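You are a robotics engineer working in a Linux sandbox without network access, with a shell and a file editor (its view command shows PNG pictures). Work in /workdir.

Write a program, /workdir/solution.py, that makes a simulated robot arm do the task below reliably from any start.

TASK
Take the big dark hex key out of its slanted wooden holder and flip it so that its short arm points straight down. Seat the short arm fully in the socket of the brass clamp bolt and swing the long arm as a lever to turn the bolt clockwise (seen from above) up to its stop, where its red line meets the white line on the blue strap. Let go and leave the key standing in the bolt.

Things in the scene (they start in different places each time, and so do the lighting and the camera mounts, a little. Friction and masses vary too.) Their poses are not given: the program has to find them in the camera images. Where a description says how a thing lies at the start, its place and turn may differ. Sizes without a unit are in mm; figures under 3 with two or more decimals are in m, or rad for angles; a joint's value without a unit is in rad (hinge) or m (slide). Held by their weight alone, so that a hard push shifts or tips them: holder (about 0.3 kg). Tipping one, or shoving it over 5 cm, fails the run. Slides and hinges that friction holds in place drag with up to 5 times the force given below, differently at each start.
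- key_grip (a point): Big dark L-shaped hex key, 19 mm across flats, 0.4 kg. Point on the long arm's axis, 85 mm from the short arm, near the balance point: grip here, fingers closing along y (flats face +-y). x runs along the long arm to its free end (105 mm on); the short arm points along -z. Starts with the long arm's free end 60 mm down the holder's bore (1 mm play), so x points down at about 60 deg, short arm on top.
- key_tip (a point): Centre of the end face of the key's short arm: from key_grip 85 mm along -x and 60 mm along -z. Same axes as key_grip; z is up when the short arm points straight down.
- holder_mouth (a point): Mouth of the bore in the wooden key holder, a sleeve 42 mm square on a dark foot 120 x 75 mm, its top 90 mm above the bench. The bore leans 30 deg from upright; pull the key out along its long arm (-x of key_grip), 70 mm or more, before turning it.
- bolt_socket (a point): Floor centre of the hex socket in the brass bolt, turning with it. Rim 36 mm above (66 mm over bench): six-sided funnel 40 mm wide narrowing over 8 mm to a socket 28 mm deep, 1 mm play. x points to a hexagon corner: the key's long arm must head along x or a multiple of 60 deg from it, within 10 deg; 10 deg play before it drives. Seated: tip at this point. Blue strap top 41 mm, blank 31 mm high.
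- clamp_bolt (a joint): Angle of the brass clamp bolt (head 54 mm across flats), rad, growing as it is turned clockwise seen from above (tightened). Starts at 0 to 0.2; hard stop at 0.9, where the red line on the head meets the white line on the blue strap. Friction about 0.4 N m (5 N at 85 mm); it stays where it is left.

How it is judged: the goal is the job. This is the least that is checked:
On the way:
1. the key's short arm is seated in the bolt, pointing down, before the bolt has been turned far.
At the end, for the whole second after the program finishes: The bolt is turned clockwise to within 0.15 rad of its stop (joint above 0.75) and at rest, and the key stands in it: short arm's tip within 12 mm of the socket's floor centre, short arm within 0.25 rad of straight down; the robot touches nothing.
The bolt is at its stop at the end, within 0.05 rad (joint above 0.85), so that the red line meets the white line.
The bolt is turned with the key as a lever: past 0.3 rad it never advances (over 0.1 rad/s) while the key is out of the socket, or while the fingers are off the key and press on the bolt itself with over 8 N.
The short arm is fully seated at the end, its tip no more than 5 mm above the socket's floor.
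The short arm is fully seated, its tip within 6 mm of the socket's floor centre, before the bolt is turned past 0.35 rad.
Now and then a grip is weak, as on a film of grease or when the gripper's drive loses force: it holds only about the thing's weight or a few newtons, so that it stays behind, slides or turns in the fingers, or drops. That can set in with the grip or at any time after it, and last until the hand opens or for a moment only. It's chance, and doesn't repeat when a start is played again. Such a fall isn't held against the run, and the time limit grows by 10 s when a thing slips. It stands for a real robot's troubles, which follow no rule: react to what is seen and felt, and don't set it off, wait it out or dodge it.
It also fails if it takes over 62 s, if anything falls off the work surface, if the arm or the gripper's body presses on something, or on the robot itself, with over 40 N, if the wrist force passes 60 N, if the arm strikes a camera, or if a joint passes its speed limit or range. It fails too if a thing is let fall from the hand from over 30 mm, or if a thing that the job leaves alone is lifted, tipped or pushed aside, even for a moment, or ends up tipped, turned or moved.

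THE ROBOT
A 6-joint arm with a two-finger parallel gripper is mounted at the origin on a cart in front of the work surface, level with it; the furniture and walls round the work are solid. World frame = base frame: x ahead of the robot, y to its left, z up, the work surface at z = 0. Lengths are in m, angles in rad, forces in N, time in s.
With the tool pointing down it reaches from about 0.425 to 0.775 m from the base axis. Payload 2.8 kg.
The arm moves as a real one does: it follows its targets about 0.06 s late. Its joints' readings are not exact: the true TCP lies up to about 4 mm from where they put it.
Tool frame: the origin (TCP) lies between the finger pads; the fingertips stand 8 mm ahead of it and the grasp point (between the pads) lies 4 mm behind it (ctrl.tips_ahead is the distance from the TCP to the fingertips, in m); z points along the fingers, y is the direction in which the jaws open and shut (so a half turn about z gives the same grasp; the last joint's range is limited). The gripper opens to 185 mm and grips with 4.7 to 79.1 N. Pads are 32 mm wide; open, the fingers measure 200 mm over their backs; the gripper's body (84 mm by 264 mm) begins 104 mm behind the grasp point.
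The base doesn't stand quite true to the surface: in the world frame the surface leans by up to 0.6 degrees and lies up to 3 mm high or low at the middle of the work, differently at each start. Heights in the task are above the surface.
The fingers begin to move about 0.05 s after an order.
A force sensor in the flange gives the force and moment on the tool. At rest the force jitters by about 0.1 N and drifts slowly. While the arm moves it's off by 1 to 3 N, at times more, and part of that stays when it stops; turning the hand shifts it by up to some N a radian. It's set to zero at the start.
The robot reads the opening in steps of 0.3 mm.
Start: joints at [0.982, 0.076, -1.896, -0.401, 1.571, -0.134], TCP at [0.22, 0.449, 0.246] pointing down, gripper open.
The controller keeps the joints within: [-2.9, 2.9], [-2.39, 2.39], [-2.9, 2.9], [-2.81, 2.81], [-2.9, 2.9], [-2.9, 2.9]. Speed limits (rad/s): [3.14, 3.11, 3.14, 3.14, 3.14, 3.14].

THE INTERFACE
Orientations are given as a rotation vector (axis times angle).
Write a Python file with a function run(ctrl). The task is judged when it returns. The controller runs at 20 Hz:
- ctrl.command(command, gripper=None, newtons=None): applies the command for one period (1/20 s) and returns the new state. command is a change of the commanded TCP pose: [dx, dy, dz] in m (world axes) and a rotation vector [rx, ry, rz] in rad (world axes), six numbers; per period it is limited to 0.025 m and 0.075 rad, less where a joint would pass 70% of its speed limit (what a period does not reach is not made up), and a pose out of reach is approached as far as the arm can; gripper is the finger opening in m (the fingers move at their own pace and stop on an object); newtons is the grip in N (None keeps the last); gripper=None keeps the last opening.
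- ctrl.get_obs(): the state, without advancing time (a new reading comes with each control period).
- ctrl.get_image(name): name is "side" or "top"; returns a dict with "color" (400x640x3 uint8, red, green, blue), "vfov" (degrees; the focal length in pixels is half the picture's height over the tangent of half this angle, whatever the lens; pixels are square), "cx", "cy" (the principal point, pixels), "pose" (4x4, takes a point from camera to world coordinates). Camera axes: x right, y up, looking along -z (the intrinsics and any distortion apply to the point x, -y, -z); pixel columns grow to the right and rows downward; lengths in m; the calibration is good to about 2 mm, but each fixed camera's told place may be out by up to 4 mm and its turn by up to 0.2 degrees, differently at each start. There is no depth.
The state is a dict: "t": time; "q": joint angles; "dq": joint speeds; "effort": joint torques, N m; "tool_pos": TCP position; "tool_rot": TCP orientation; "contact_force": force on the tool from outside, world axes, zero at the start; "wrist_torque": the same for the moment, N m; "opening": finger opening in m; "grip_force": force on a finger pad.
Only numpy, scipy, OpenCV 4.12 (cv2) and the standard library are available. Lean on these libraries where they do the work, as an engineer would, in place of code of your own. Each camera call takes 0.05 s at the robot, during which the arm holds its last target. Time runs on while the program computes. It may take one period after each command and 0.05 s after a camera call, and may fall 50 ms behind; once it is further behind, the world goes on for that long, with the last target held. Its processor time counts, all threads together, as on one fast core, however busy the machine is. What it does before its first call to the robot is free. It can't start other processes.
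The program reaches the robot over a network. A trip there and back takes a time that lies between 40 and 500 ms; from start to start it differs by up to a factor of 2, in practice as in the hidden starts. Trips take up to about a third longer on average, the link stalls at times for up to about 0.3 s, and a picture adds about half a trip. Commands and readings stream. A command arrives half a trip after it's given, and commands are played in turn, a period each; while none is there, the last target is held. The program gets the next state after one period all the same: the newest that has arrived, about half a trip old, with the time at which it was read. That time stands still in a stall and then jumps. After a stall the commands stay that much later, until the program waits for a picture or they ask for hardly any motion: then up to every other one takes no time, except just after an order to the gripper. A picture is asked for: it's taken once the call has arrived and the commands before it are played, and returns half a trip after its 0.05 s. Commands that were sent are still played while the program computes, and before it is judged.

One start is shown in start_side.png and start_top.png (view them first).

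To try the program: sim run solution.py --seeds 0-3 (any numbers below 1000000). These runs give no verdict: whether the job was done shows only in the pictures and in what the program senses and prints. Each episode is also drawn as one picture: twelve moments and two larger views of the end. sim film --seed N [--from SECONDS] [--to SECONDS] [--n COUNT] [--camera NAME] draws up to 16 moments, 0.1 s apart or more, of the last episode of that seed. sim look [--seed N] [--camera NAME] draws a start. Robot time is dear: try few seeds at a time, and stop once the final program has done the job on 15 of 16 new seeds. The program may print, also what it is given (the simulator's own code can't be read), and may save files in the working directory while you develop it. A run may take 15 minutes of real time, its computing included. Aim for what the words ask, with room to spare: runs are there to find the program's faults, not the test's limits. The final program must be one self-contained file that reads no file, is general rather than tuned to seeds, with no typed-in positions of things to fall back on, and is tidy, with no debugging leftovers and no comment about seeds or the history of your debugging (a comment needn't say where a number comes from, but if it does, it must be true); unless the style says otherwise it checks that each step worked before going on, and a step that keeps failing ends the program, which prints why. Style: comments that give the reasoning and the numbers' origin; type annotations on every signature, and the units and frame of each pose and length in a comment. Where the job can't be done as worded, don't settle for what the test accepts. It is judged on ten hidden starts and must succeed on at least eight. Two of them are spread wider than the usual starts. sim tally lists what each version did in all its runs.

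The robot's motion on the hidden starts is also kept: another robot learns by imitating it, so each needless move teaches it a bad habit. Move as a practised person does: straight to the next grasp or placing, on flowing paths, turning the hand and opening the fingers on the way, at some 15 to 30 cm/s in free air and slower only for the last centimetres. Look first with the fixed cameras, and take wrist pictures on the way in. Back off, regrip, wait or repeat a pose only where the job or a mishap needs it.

```bash
cd /workdir; ls -la; sim --help; nproc; python3 -V
```

View /workdir/start_side.png

View /workdir/start_top.png

```text
total 792
drwxr-xr-x  3 agent agent   4096 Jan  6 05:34 .
drwxr-xr-x 23 root  root    4096 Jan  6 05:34 ..
drwxr-xr-x  2 agent agent   4096 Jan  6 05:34 pics
-rw-r--r--  1 agent agent 418809 Jan  1  1970 start_side.png
-rw-r--r--  1 agent agent 376744 Jan  1  1970 start_top.png
usage: sim [-h] {run,look,film,tally} ...

positional arguments:
  {run,look,film,tally}

options:
  -h, --help            show this help message and exit
4
Python 3.13.15
```

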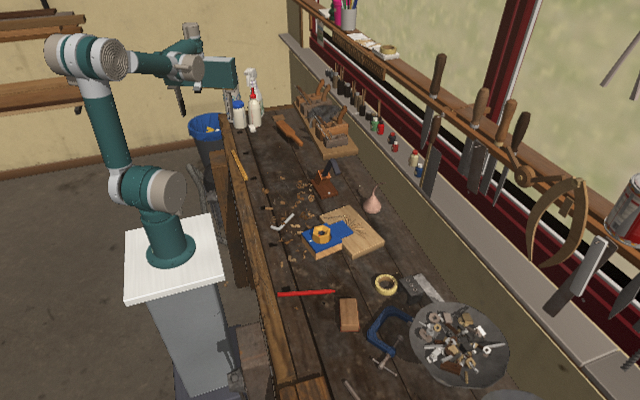

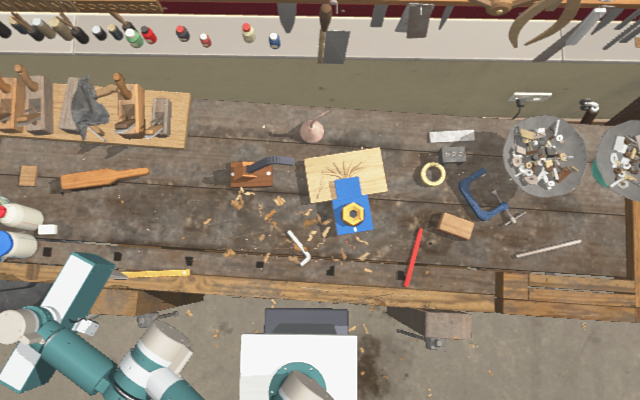

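```bash
cd /workdir; for c in run look film tally; do sim $c --help; done; ls pics; python3 -c "
import cv2
a=cv2.imread('start_top.png')[130:270,210:410];b=cv2.imread('start_side.png')[140:280,240:440]
cv2.imwrite('z.png',cv2.vconcat([cv2.resize(x,None,fx=6,fy=6,interpolation=cv2.INTER_CUBIC) for x in (a,b)]))"; python3 -c "import matplotlib"
```

View /workdir/z.png

```text
usage: sim run [-h] [--seeds SEEDS] [--film] program

positional arguments:
  program

options:
  -h, --help     show this help message and exit
  --seeds SEEDS
  --film
usage: sim look [-h] [--seed SEED] [--camera CAMERA]

options:
  -h, --help       show this help message and exit
  --seed SEED
  --camera CAMERA
usage: sim film [-h] [--seed SEED] [--from START] [--to STOP] [--n N]
                [--camera CAMERA]

options:
  -h, --help       show this help message and exit
  --seed SEED
  --from START
  --to STOP
  --n N
  --camera CAMERA
usage: sim tally [-h] [program]

positional arguments:
  program

options:
  -h, --help  show this help message and exit
Traceback (most recent call last):
  File "<string>", line 1, in <module>
    import matplotlib
ModuleNotFoundError: No module named 'matplotlib'
```

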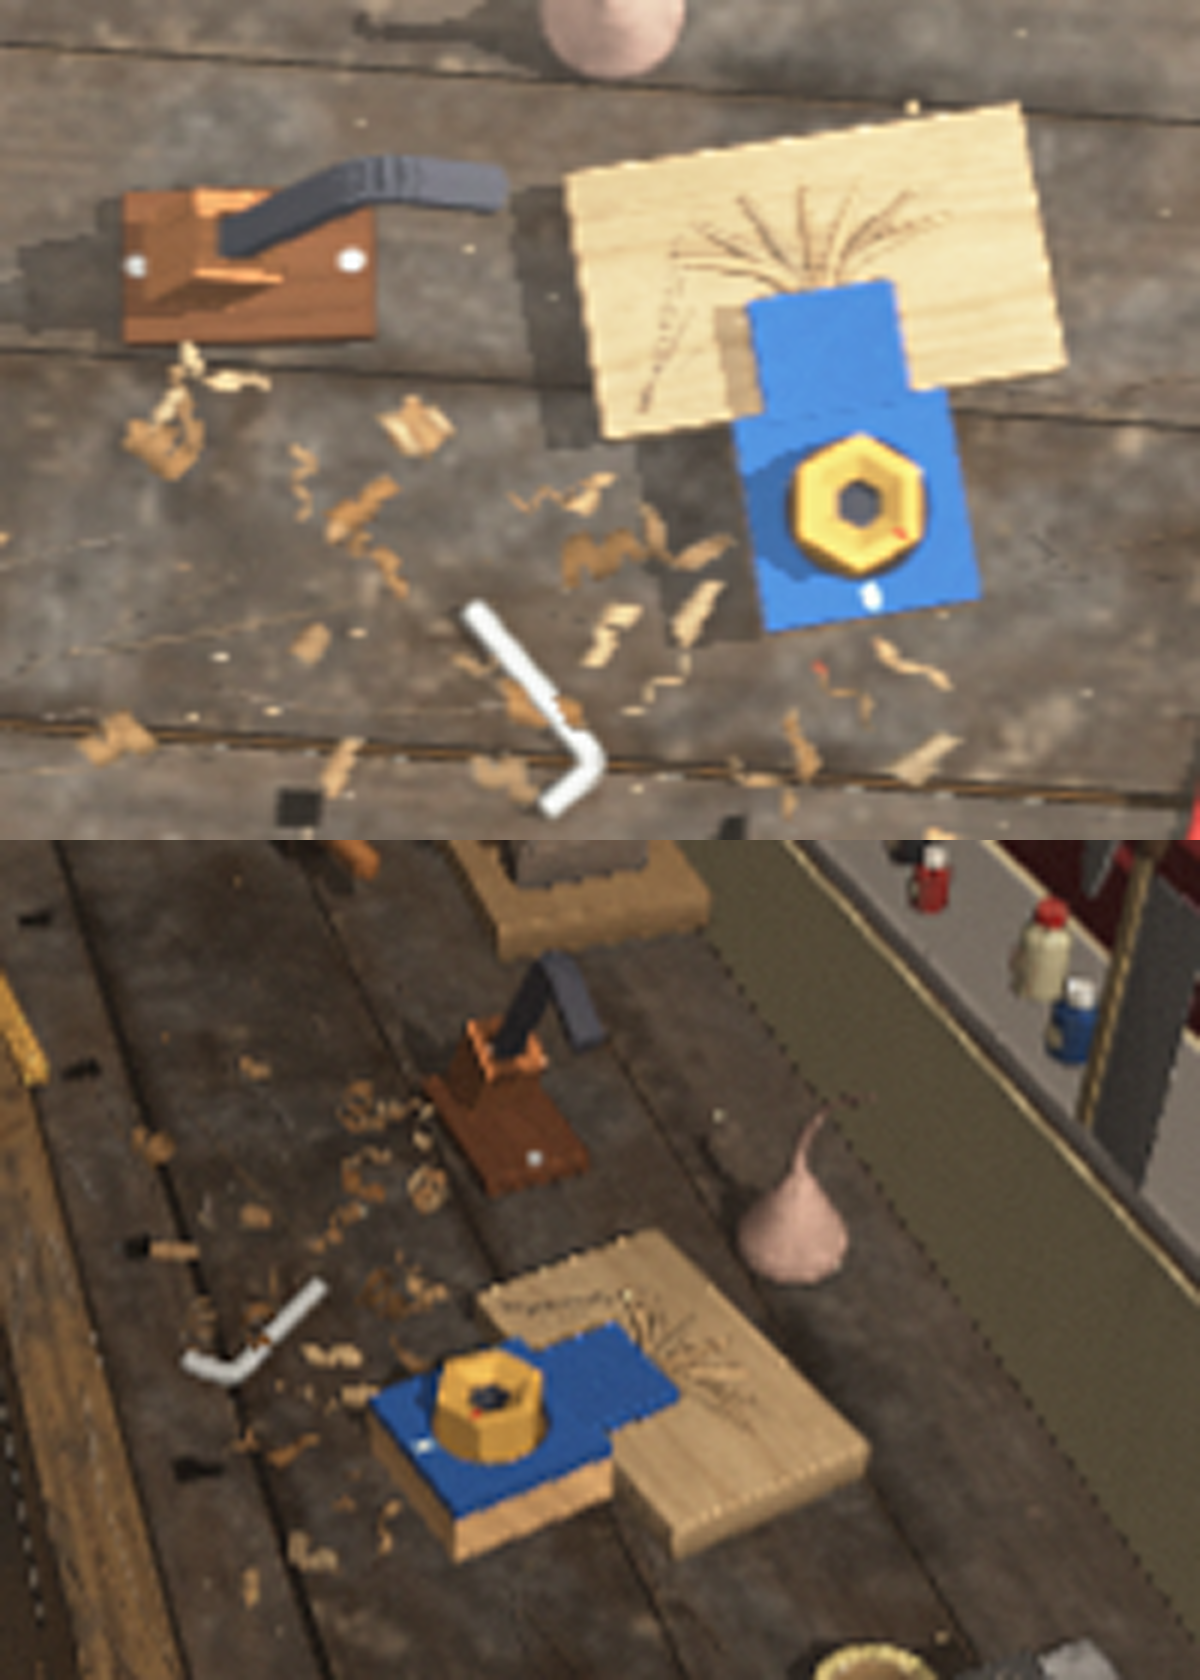

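```bash
cd /workdir; mkdir -p data; cat > grab.py <<'E'
import numpy as np, pickle, os, time
def run(ctrl):
    o=ctrl.get_obs()
    d={n:ctrl.get_image(n) for n in ("top","side")}
    d['obs']=o
    k=len(os.listdir('/workdir/data'))
    name='/workdir/data/%.5f.pkl'%d['top']['pose'][0,3]
    pickle.dump(d,open(name,'wb'))
    print(name,o,ctrl.get_obs()['t'],ctrl.tips_ahead,[a for a in dir(ctrl) if a[0]!='_'])
    for n in ("top","side"): print({k:v for k,v in d[n].items() if k!='color'})
E
time sim run grab.py --seeds 0-1; ls data pics
```

```text
seed 0: ran (1.55 s)
  peaks (forces smoothed over 0.04 s; joint_speed as a share of its limit): {'wrist_N': 0.02, 'joint_speed': 0.0}
  printed:
    /workdir/data/0.33402.pkl {'t': 0.0, 'q': array([ 0.98199765,  0.07675437, -1.89645202, -0.40047513,  1.57080111,
           -0.13401027]), 'dq': array([ 0.00145652, -0.00079504, -0.00237959, -0.00088241, -0.00279185,
           -0.00042698]), 'effort': array([-3.14939749e-02, -2.06877630e+01,  1.80653016e+01, -5.41166466e+00,
           -7.05938287e-03,  7.45045410e-03]), 'tool_pos': array([0.21935955, 0.44879263, 0.24570889]), 'tool_rot': array([ 2.66438343,  1.66303457, -0.00277265]), 'contact_force': array([0., 0., 0.]), 'wrist_torque': array([-3.98621999e-05, -5.60873888e-04,  3.39278448e-04]), 'grip_force': 0.0, 'opening': 0.18450699999999998} 0.225 0.008 ['MotionError', 'command', 'get_image', 'get_obs', 'tips_ahead']
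    {'vfov': 43.713757379610946, 'cx': 322.1696337873805, 'cy': 200.47285631262608, 'pose': array([[ 0.0040543 ,  0.98990391, -0.14168211,  0.33401967],
           [-0.99998627,  0.00354306, -0.00386049, -0.0631414 ],
           [-0.00331953,  0.14169582,  0.98990468,  1.42043703],
           [ 0.        ,  0.        ,  0.        ,  1.        ]])}
    {'vfov': 54.06765894181098, 'cx': 317.7121179484429, 'cy': 201.9439323754226, 'pose': array([[ 0.92461438,  0.25025129, -0.28716292,  0.12737849],
           [-0.38037457,  0.56686513, -0.73073875, -1.0414647 ],
           [-0.02008567,  0.78488102,  0.61932087,  0.93154041],
           [ 0.        ,  0.        ,  0.        ,  1.        ]])}
seed 1: ran (1.62 s)
  peaks (forces smoothed over 0.04 s; joint_speed as a share of its limit): {'wrist_N': 0.02, 'joint_speed': 0.0}
  printed:
    /workdir/data/0.34774.pkl {'t': 0.0, 'q': array([ 0.9820074 ,  0.0767498 , -1.89646001, -0.40048216,  1.57080416,
           -0.13399762]), 'dq': array([-0.00049045,  0.00056573, -0.00300016, -0.00034264,  0.00298791,
            0.00243005]), 'effort': array([-1.53036812e-01, -2.76189830e+01,  1.81396279e+01, -5.42269639e+00,
            7.32194485e-03,  1.72639926e-02]), 'tool_pos': array([0.2193539 , 0.44879436, 0.24570891]), 'tool_rot': array([ 2.66438945,  1.66303296, -0.00276945]), 'contact_force': array([0., 0., 0.]), 'wrist_torque': array([0.00650085, 0.00433365, 0.00244959]), 'grip_force': 0.0, 'opening': 0.18450699999999998} 0.275 0.008 ['MotionError', 'command', 'get_image', 'get_obs', 'tips_ahead']
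    {'vfov': 43.713757379610946, 'cx': 322.1696337873805, 'cy': 200.47285631262608, 'pose': array([[-0.01921251,  0.99385061, -0.10904972,  0.34774342],
           [-0.99979476, -0.01839621,  0.00848674, -0.06590596],
           [ 0.00642846,  0.10919039,  0.99400007,  1.41602036],
           [ 0.        ,  0.        ,  0.        ,  1.        ]])}
    {'vfov': 54.06765894181098, 'cx': 317.7121179484429, 'cy': 201.9439323754226, 'pose': array([[ 0.93149881,  0.24751371, -0.26654631,  0.15268795],
           [-0.36341269,  0.60198352, -0.71101833, -1.03053977],
           [-0.0155303 ,  0.75917903,  0.65069655,  0.9605233 ],
           [ 0.        ,  0.        ,  0.        ,  1.        ]])}
2 run
data:
0.33402.pkl
0.34774.pkl

pics:

real	0m9.918s
user	0m0.043s
sys	0m0.003s
```

```bash
cd /workdir; rm data/*; cat > grab.py <<'E'
import numpy as np, pickle, os, time
def run(ctrl):
    d={n:ctrl.get_image(n) for n in ("top","side")}
    name='/workdir/data/%.5f.pkl'%d['top']['pose'][0,3]
    pickle.dump(d,open(name,'wb'))
    print(name)
E
sim run grab.py --seeds 0-23 > log; python3 - <<'E'
import re,os
for s,n in re.findall(r'seed (\d+):.*?(/workdir/data/\S+)',open('log').read(),re.S): os.rename(n,'data/s%02d.pkl'%int(s))
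import cv2,pickle,numpy as np
for cam,sl in (('top',np.s_[110:290,170:470]),('side',np.s_[130:310,210:510])):
    ims=[cv2.resize(pickle.load(open('data/s%02d.pkl'%i,'rb'))[cam]['color'][sl][:,:,::-1],None,fx=1.6,fy=1.6,interpolation=cv2.INTER_CUBIC) for i in range(24)]
    cv2.imwrite(cam+'.png',cv2.vconcat([cv2.hconcat(ims[i:i+4]) for i in range(0,24,4)]))
E
ls . pics
```

View /workdir/top.png

View /workdir/side.png

```text
.:
data
grab.py
log
pics
side.png
start_side.png
start_top.png
top.png
z.png

pics:
```

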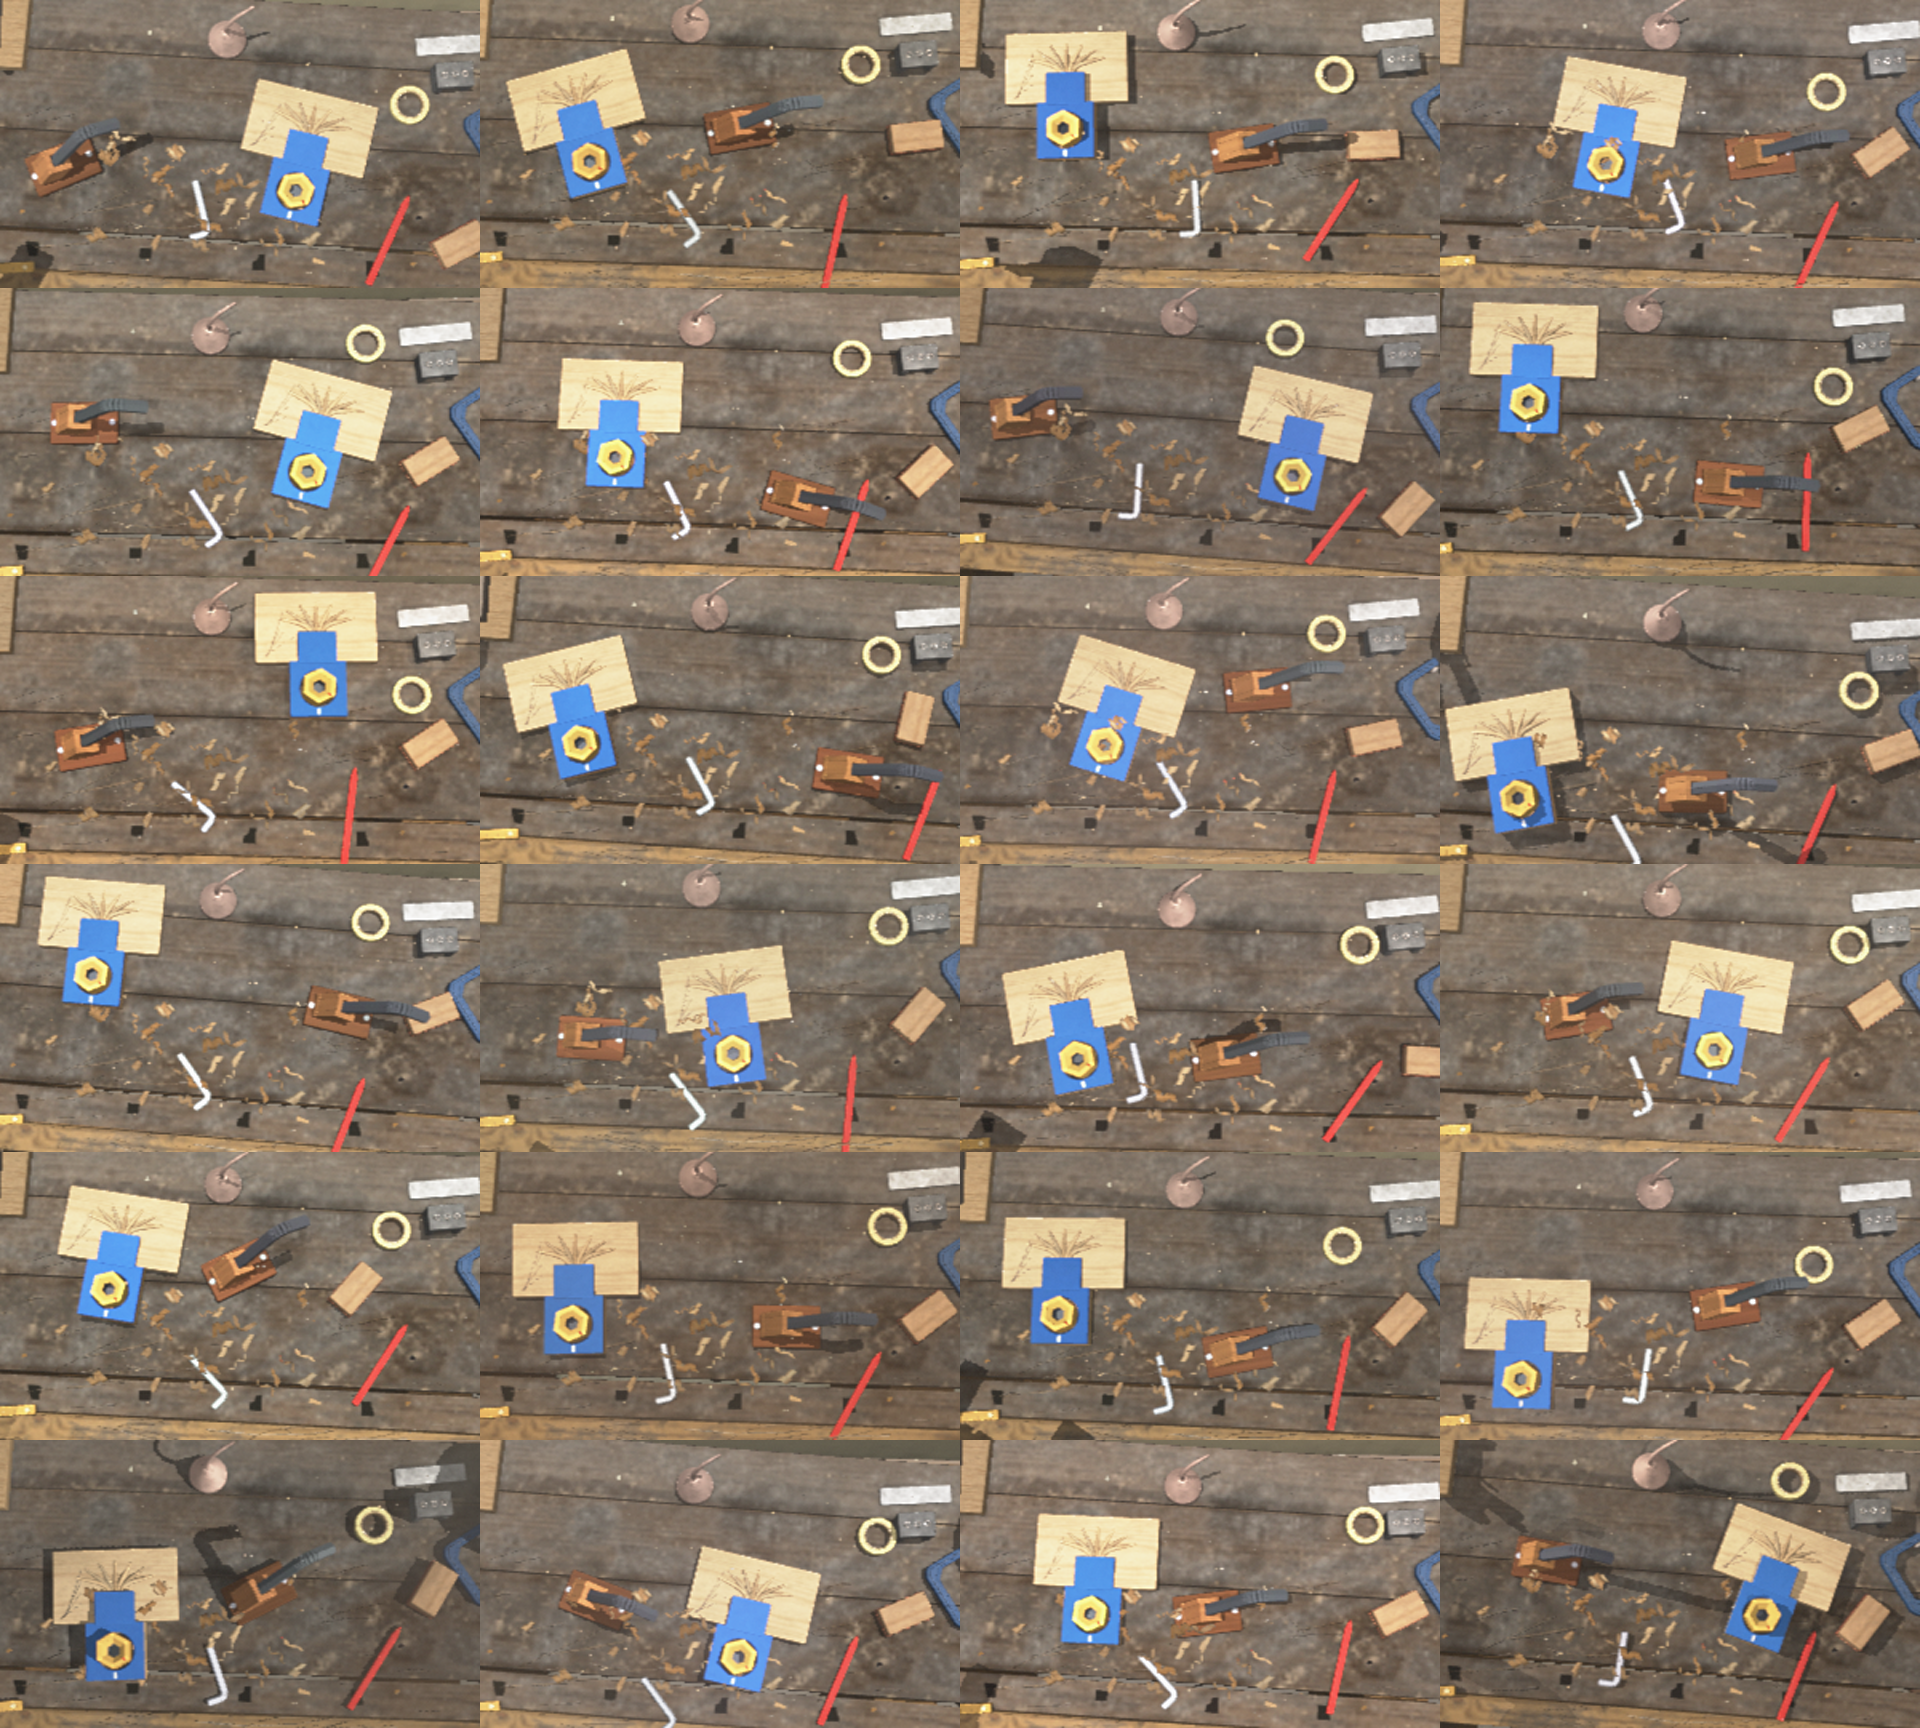

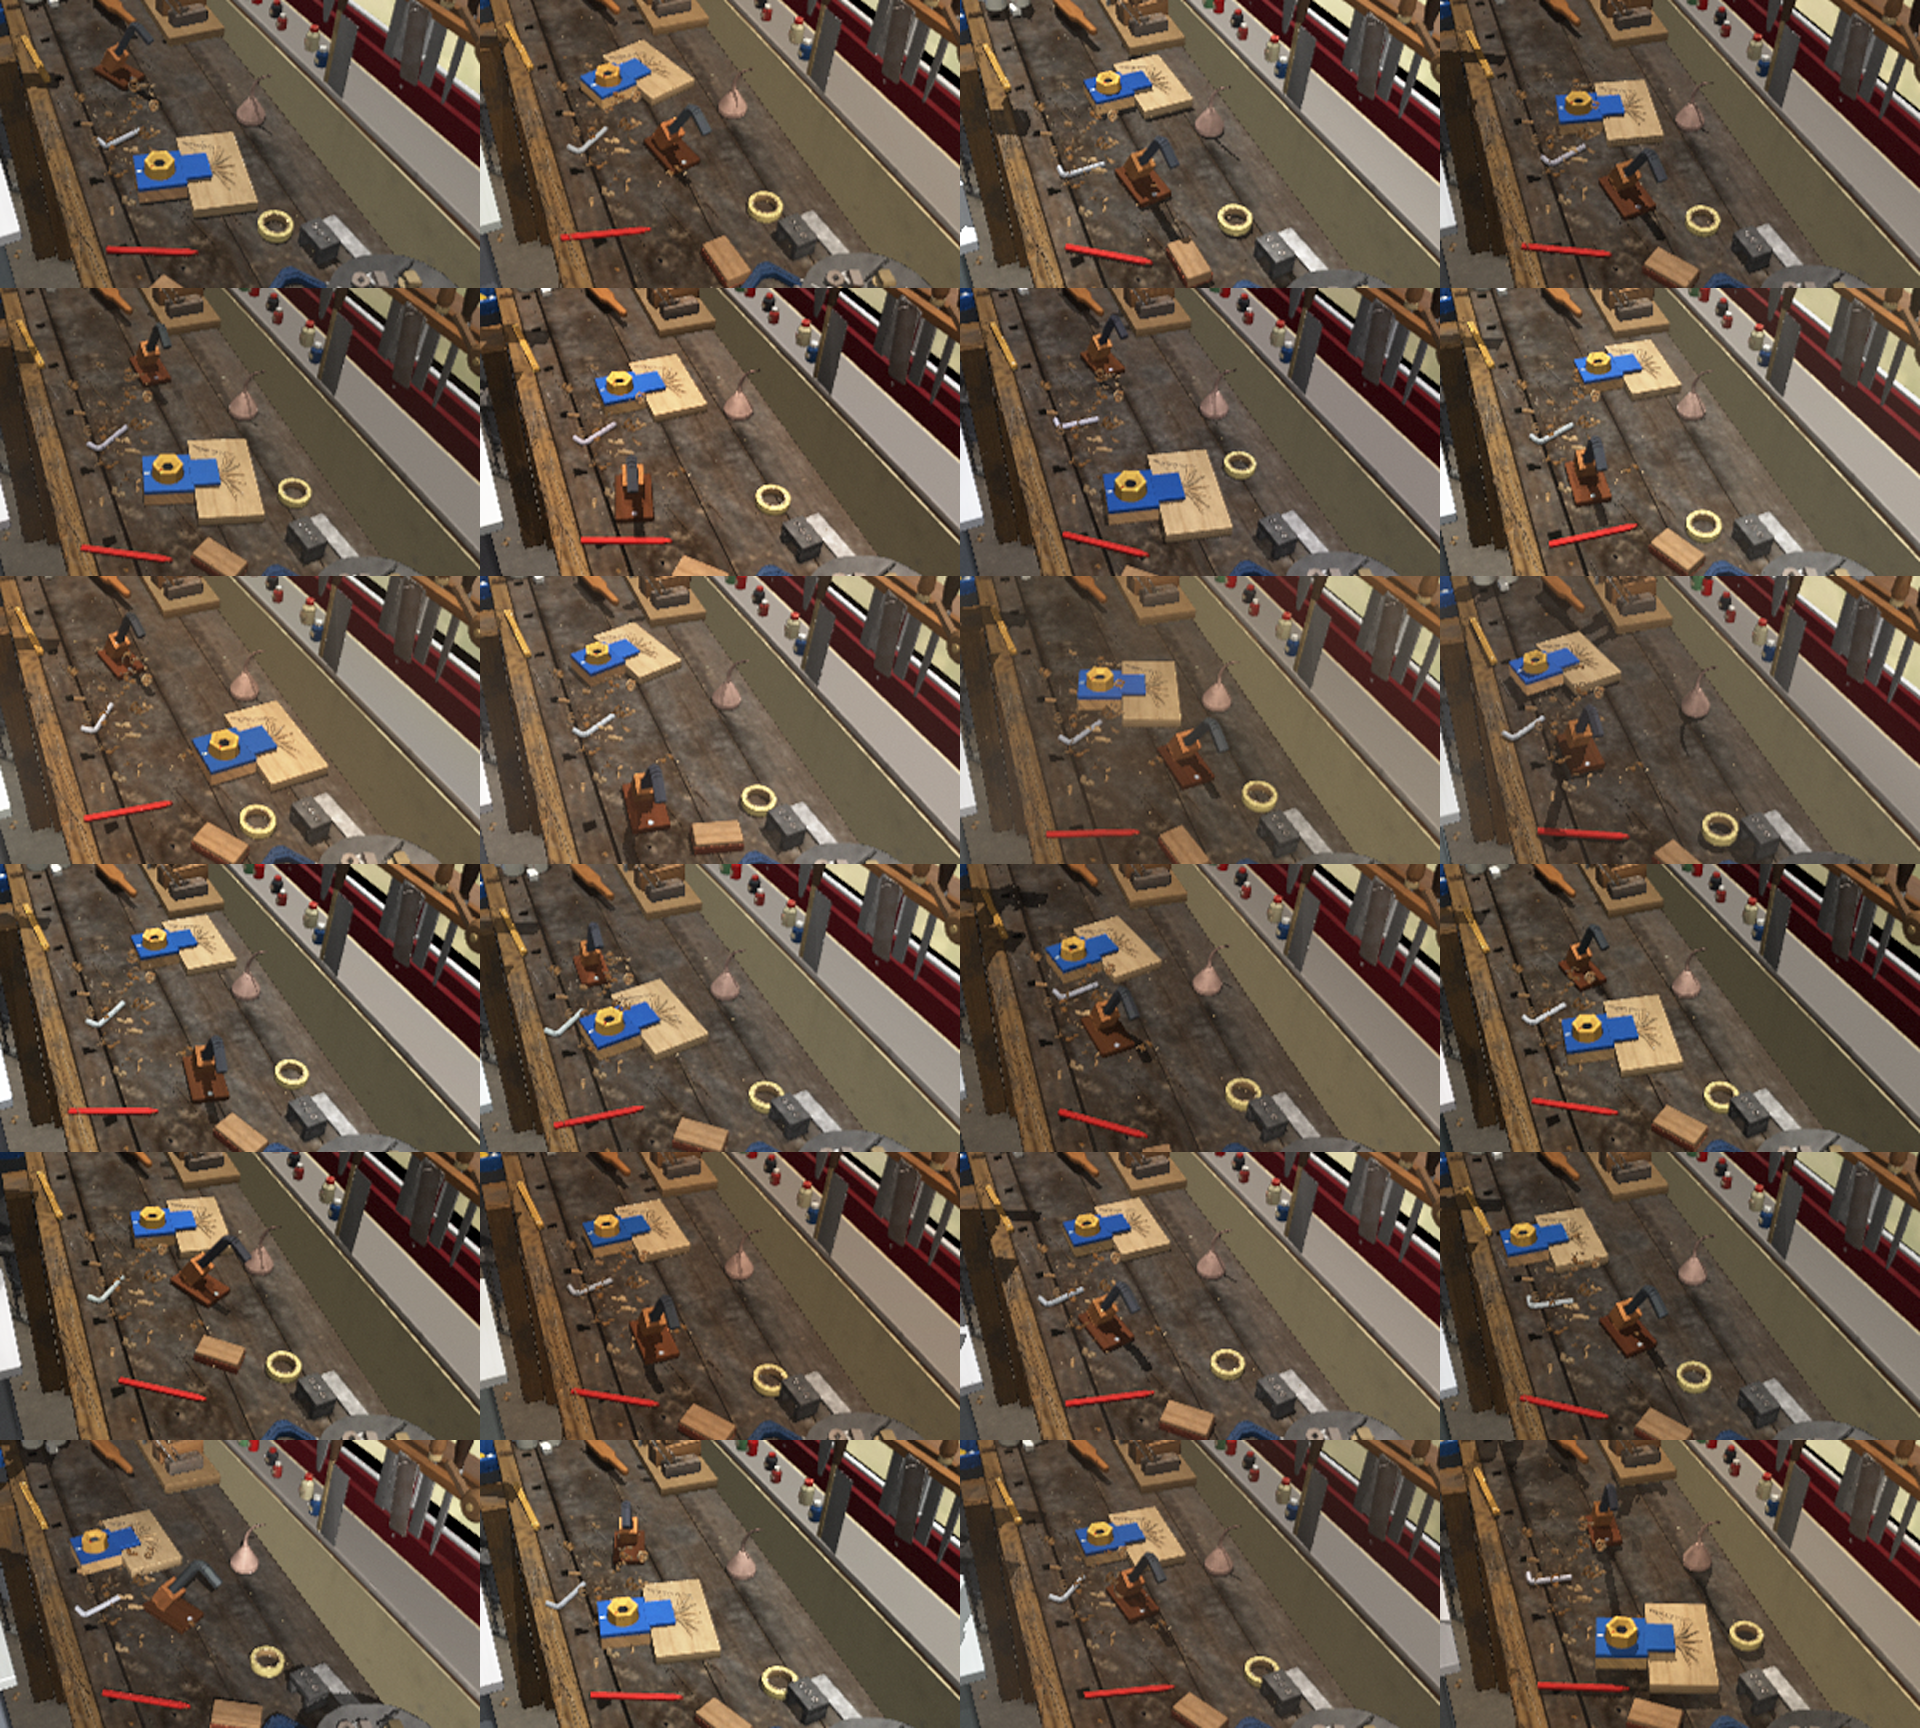

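```bash
cd /workdir; cat > dv.py <<'E'
import cv2,pickle,numpy as np
def load(i): return pickle.load(open('data/s%02d.pkl'%i,'rb'))
def proj(im,P):
    T=im['pose'];f=200/np.tan(np.radians(im['vfov'])/2)
    c=(np.asarray(P)-T[:3,3])@T[:3,:3]
    return np.stack([im['cx']+f*c[...,0]/-c[...,2],im['cy']-f*c[...,1]/-c[...,2]],-1)
def back(im,uv,z):
    T=im['pose'];f=200/np.tan(np.radians(im['vfov'])/2)
    d=T[:3,:3]@np.array([(uv[0]-im['cx'])/f,-(uv[1]-im['cy'])/f,-1]);return T[:3,3]+d*(z-T[2,3])/d[2]
def crop(im,P,h=32,s=8,img=None):
    u,v=np.round(proj(im,P)).astype(int);a=im['color'][:,:,::-1] if img is None else img
    return cv2.resize(a[v-h:v+h,u-h:u+h],None,fx=s,fy=s,interpolation=cv2.INTER_CUBIC),(u-h,v-h)
E
python3 - <<'E'
from dv import *
rows=[]
for i,(u,v) in {1:(270,125),5:(330,210),13:(120,172),20:(270,142)}.items():
    d=load(i);P=back(d['top'],(170+u/1.6,110+v/1.6),.1);r=[]
    for c in('top','side'):
        a=d[c]['color'].astype(float)+8
        ch=np.clip(128+300*np.log(a[...,2]/a[...,0]),0,255).astype('uint8')
        r+=[crop(d[c],P,40,6)[0],crop(d[c],P,40,6,cv2.merge([ch]*3))[0]]
    rows.append(cv2.hconcat(r))
cv2.imwrite('z.png',cv2.vconcat(rows))
E
```

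View /workdir/z.png

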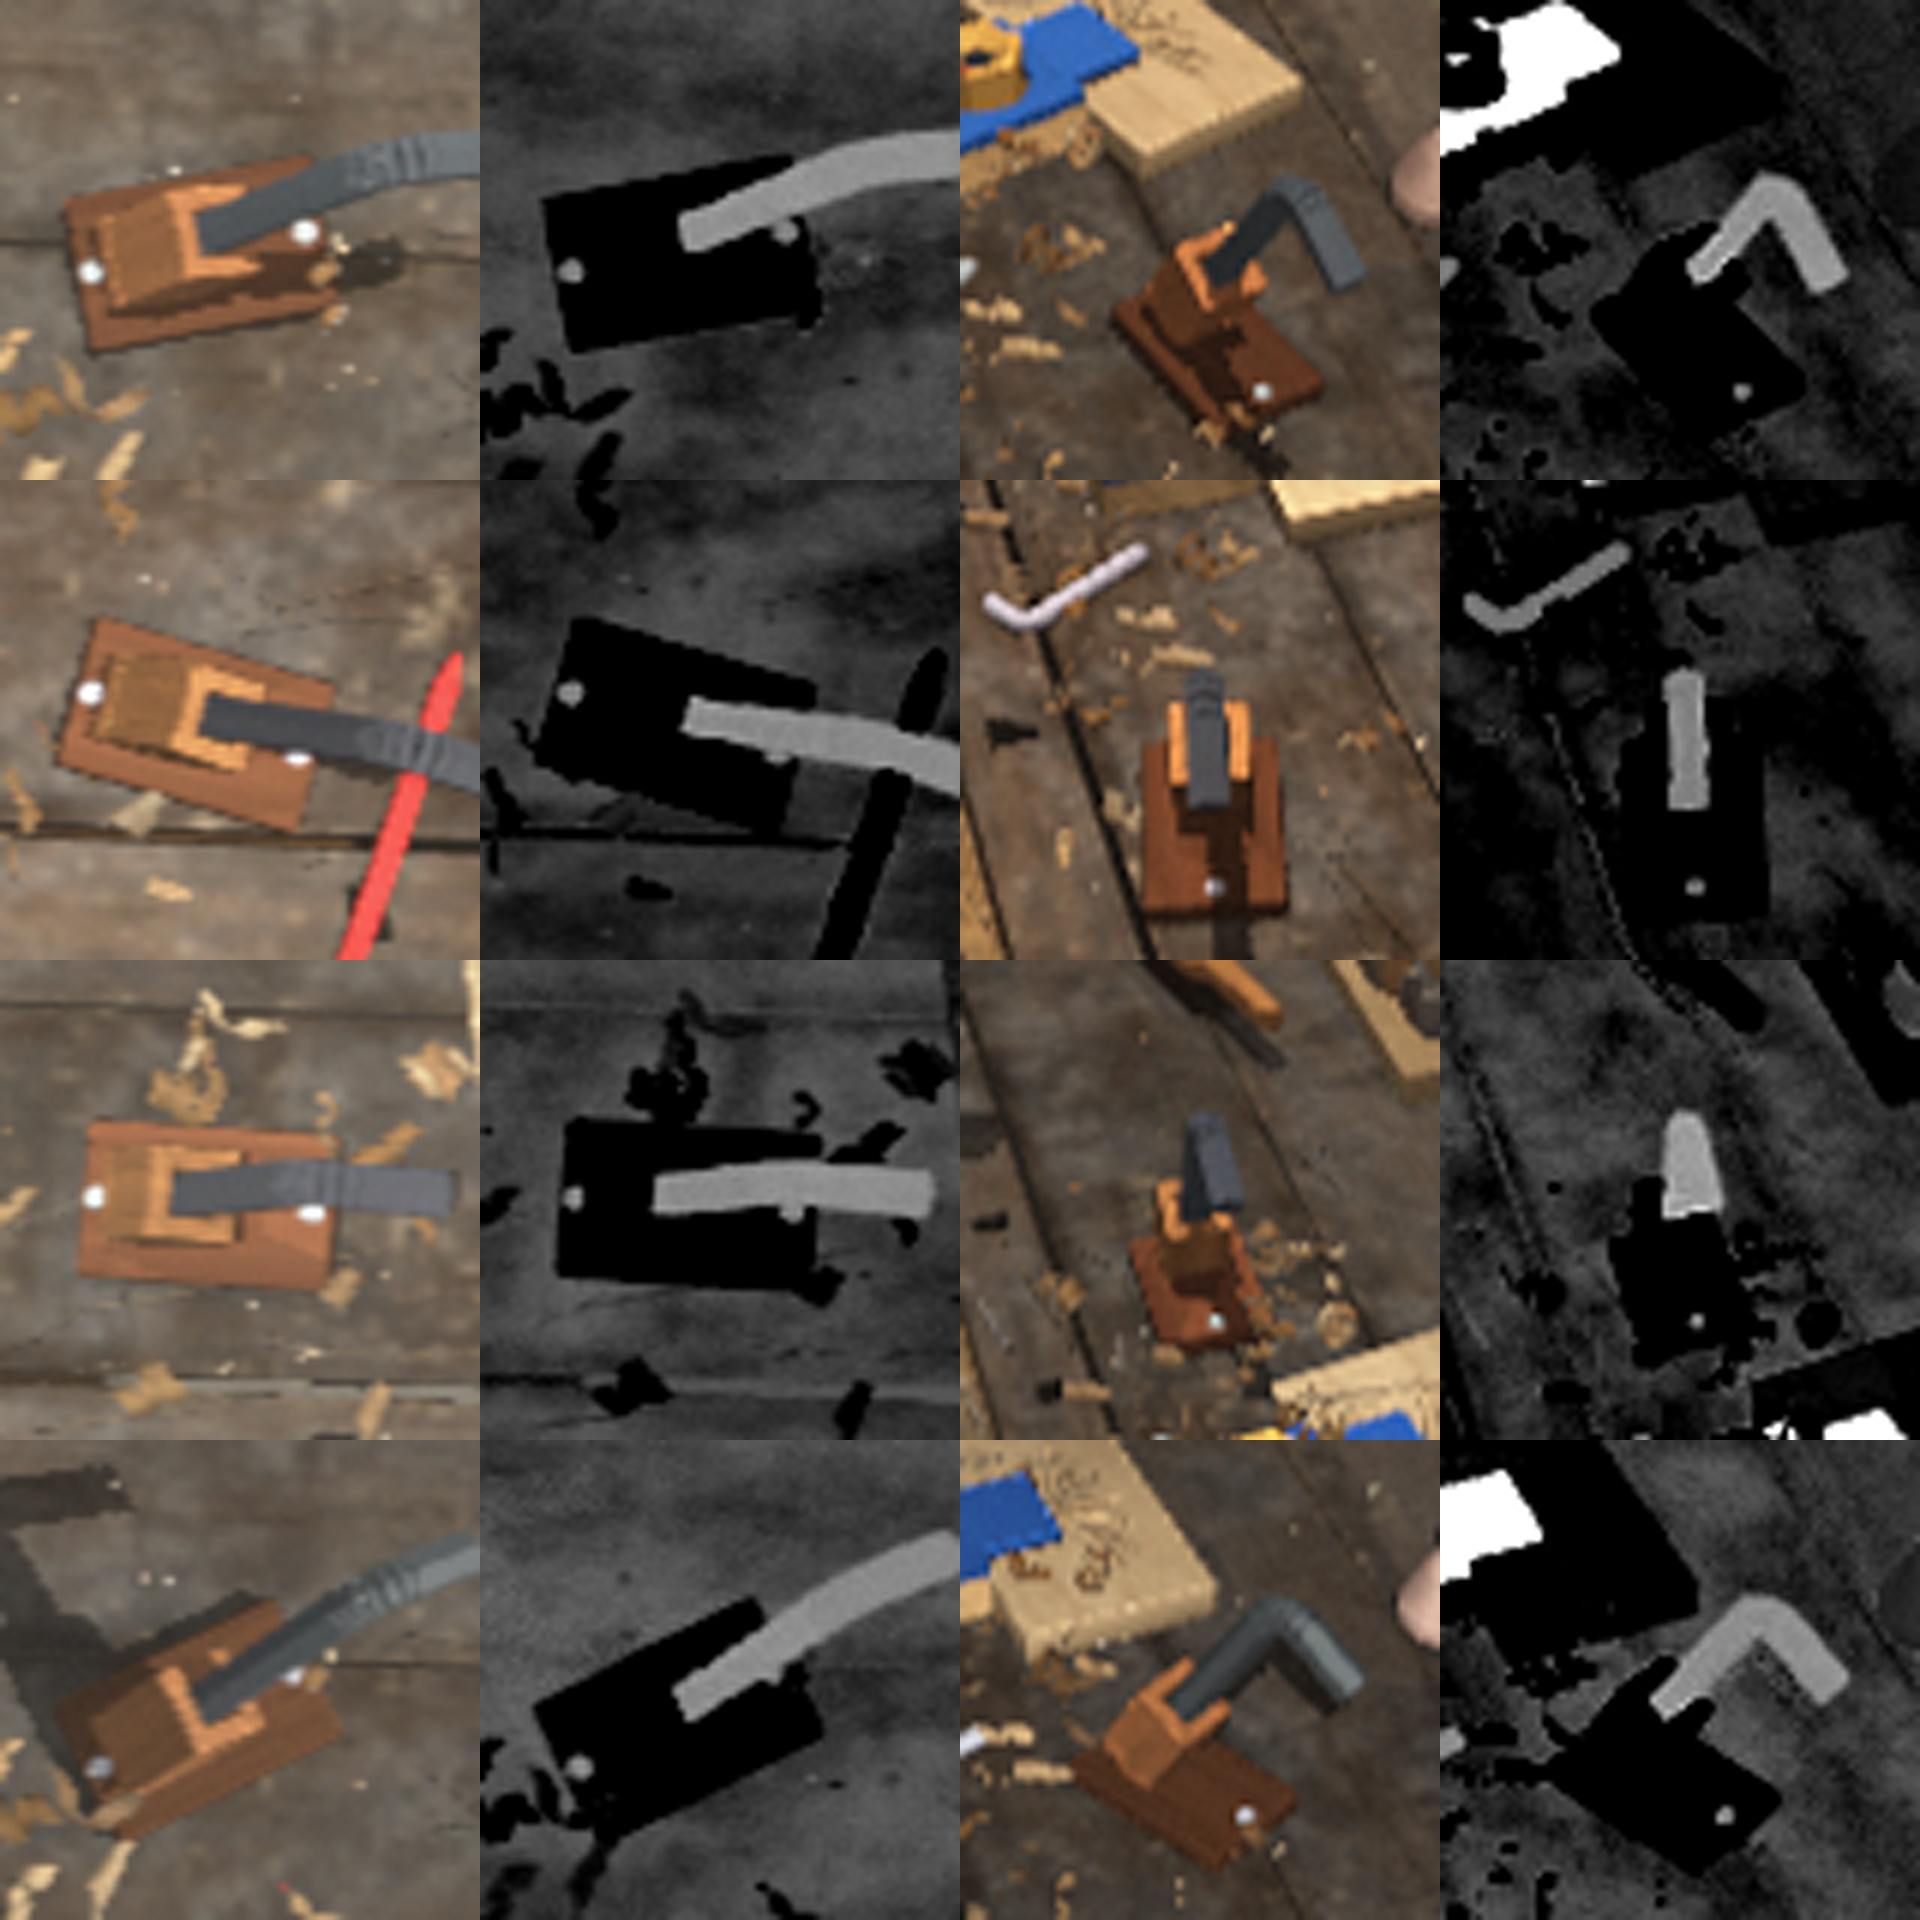

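```bash
cd /workdir; python3 - <<'E'
from dv import *
rows=[]
for i,(u,v) in {0:(295,190),1:(110,162),7:(88,113),10:(144,170),20:(114,210),23:(320,175)}.items():
    d=load(i);P=back(d['top'],(170+u/1.6,110+v/1.6),.066);r=[]
    for c in('top','side'):
        a=d[c]['color'].astype(float)+8
        ch=np.clip(128+90*np.log(a[...,2]/a[...,0]),0,255).astype('uint8')
        r+=[crop(d[c],P,27,6)[0],crop(d[c],P,27,6,cv2.merge([ch]*3))[0]]
        u,v=np.round(proj(d[c],P)).astype(int)
        if c=='top':print(i,P.round(3),[tuple(int(k) for k in d[c]['color'][v,u+k]) for k in (0,5,8,14)])
    r.append(crop(d['side'],[.75,0,.06],27,6)[0]);r.append(crop(d['top'],[.75,0,.06],27,6)[0])
    rows.append(cv2.hconcat(r))
cv2.imwrite('z.png',cv2.vconcat(rows))
E
```

View /workdir/z.png

```text
0 [ 0.45  -0.146  0.066] [(137, 142, 147), (236, 205, 115), (245, 228, 128), (87, 149, 233)]
1 [0.471 0.15  0.066] [(134, 140, 143), (227, 180, 97), (245, 208, 111), (86, 148, 226)]
7 [0.563 0.17  0.066] [(126, 128, 137), (235, 206, 105), (249, 243, 136), (85, 150, 237)]
10 [0.473 0.082 0.066] [(161, 124, 95), (239, 206, 113), (248, 244, 144), (100, 158, 238)]
20 [0.404 0.133 0.066] [(70, 73, 73), (148, 117, 66), (238, 201, 107), (69, 115, 186)]
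23 [ 0.46  -0.227  0.066] [(74, 75, 80), (175, 143, 96), (244, 217, 113), (51, 87, 134)]
```

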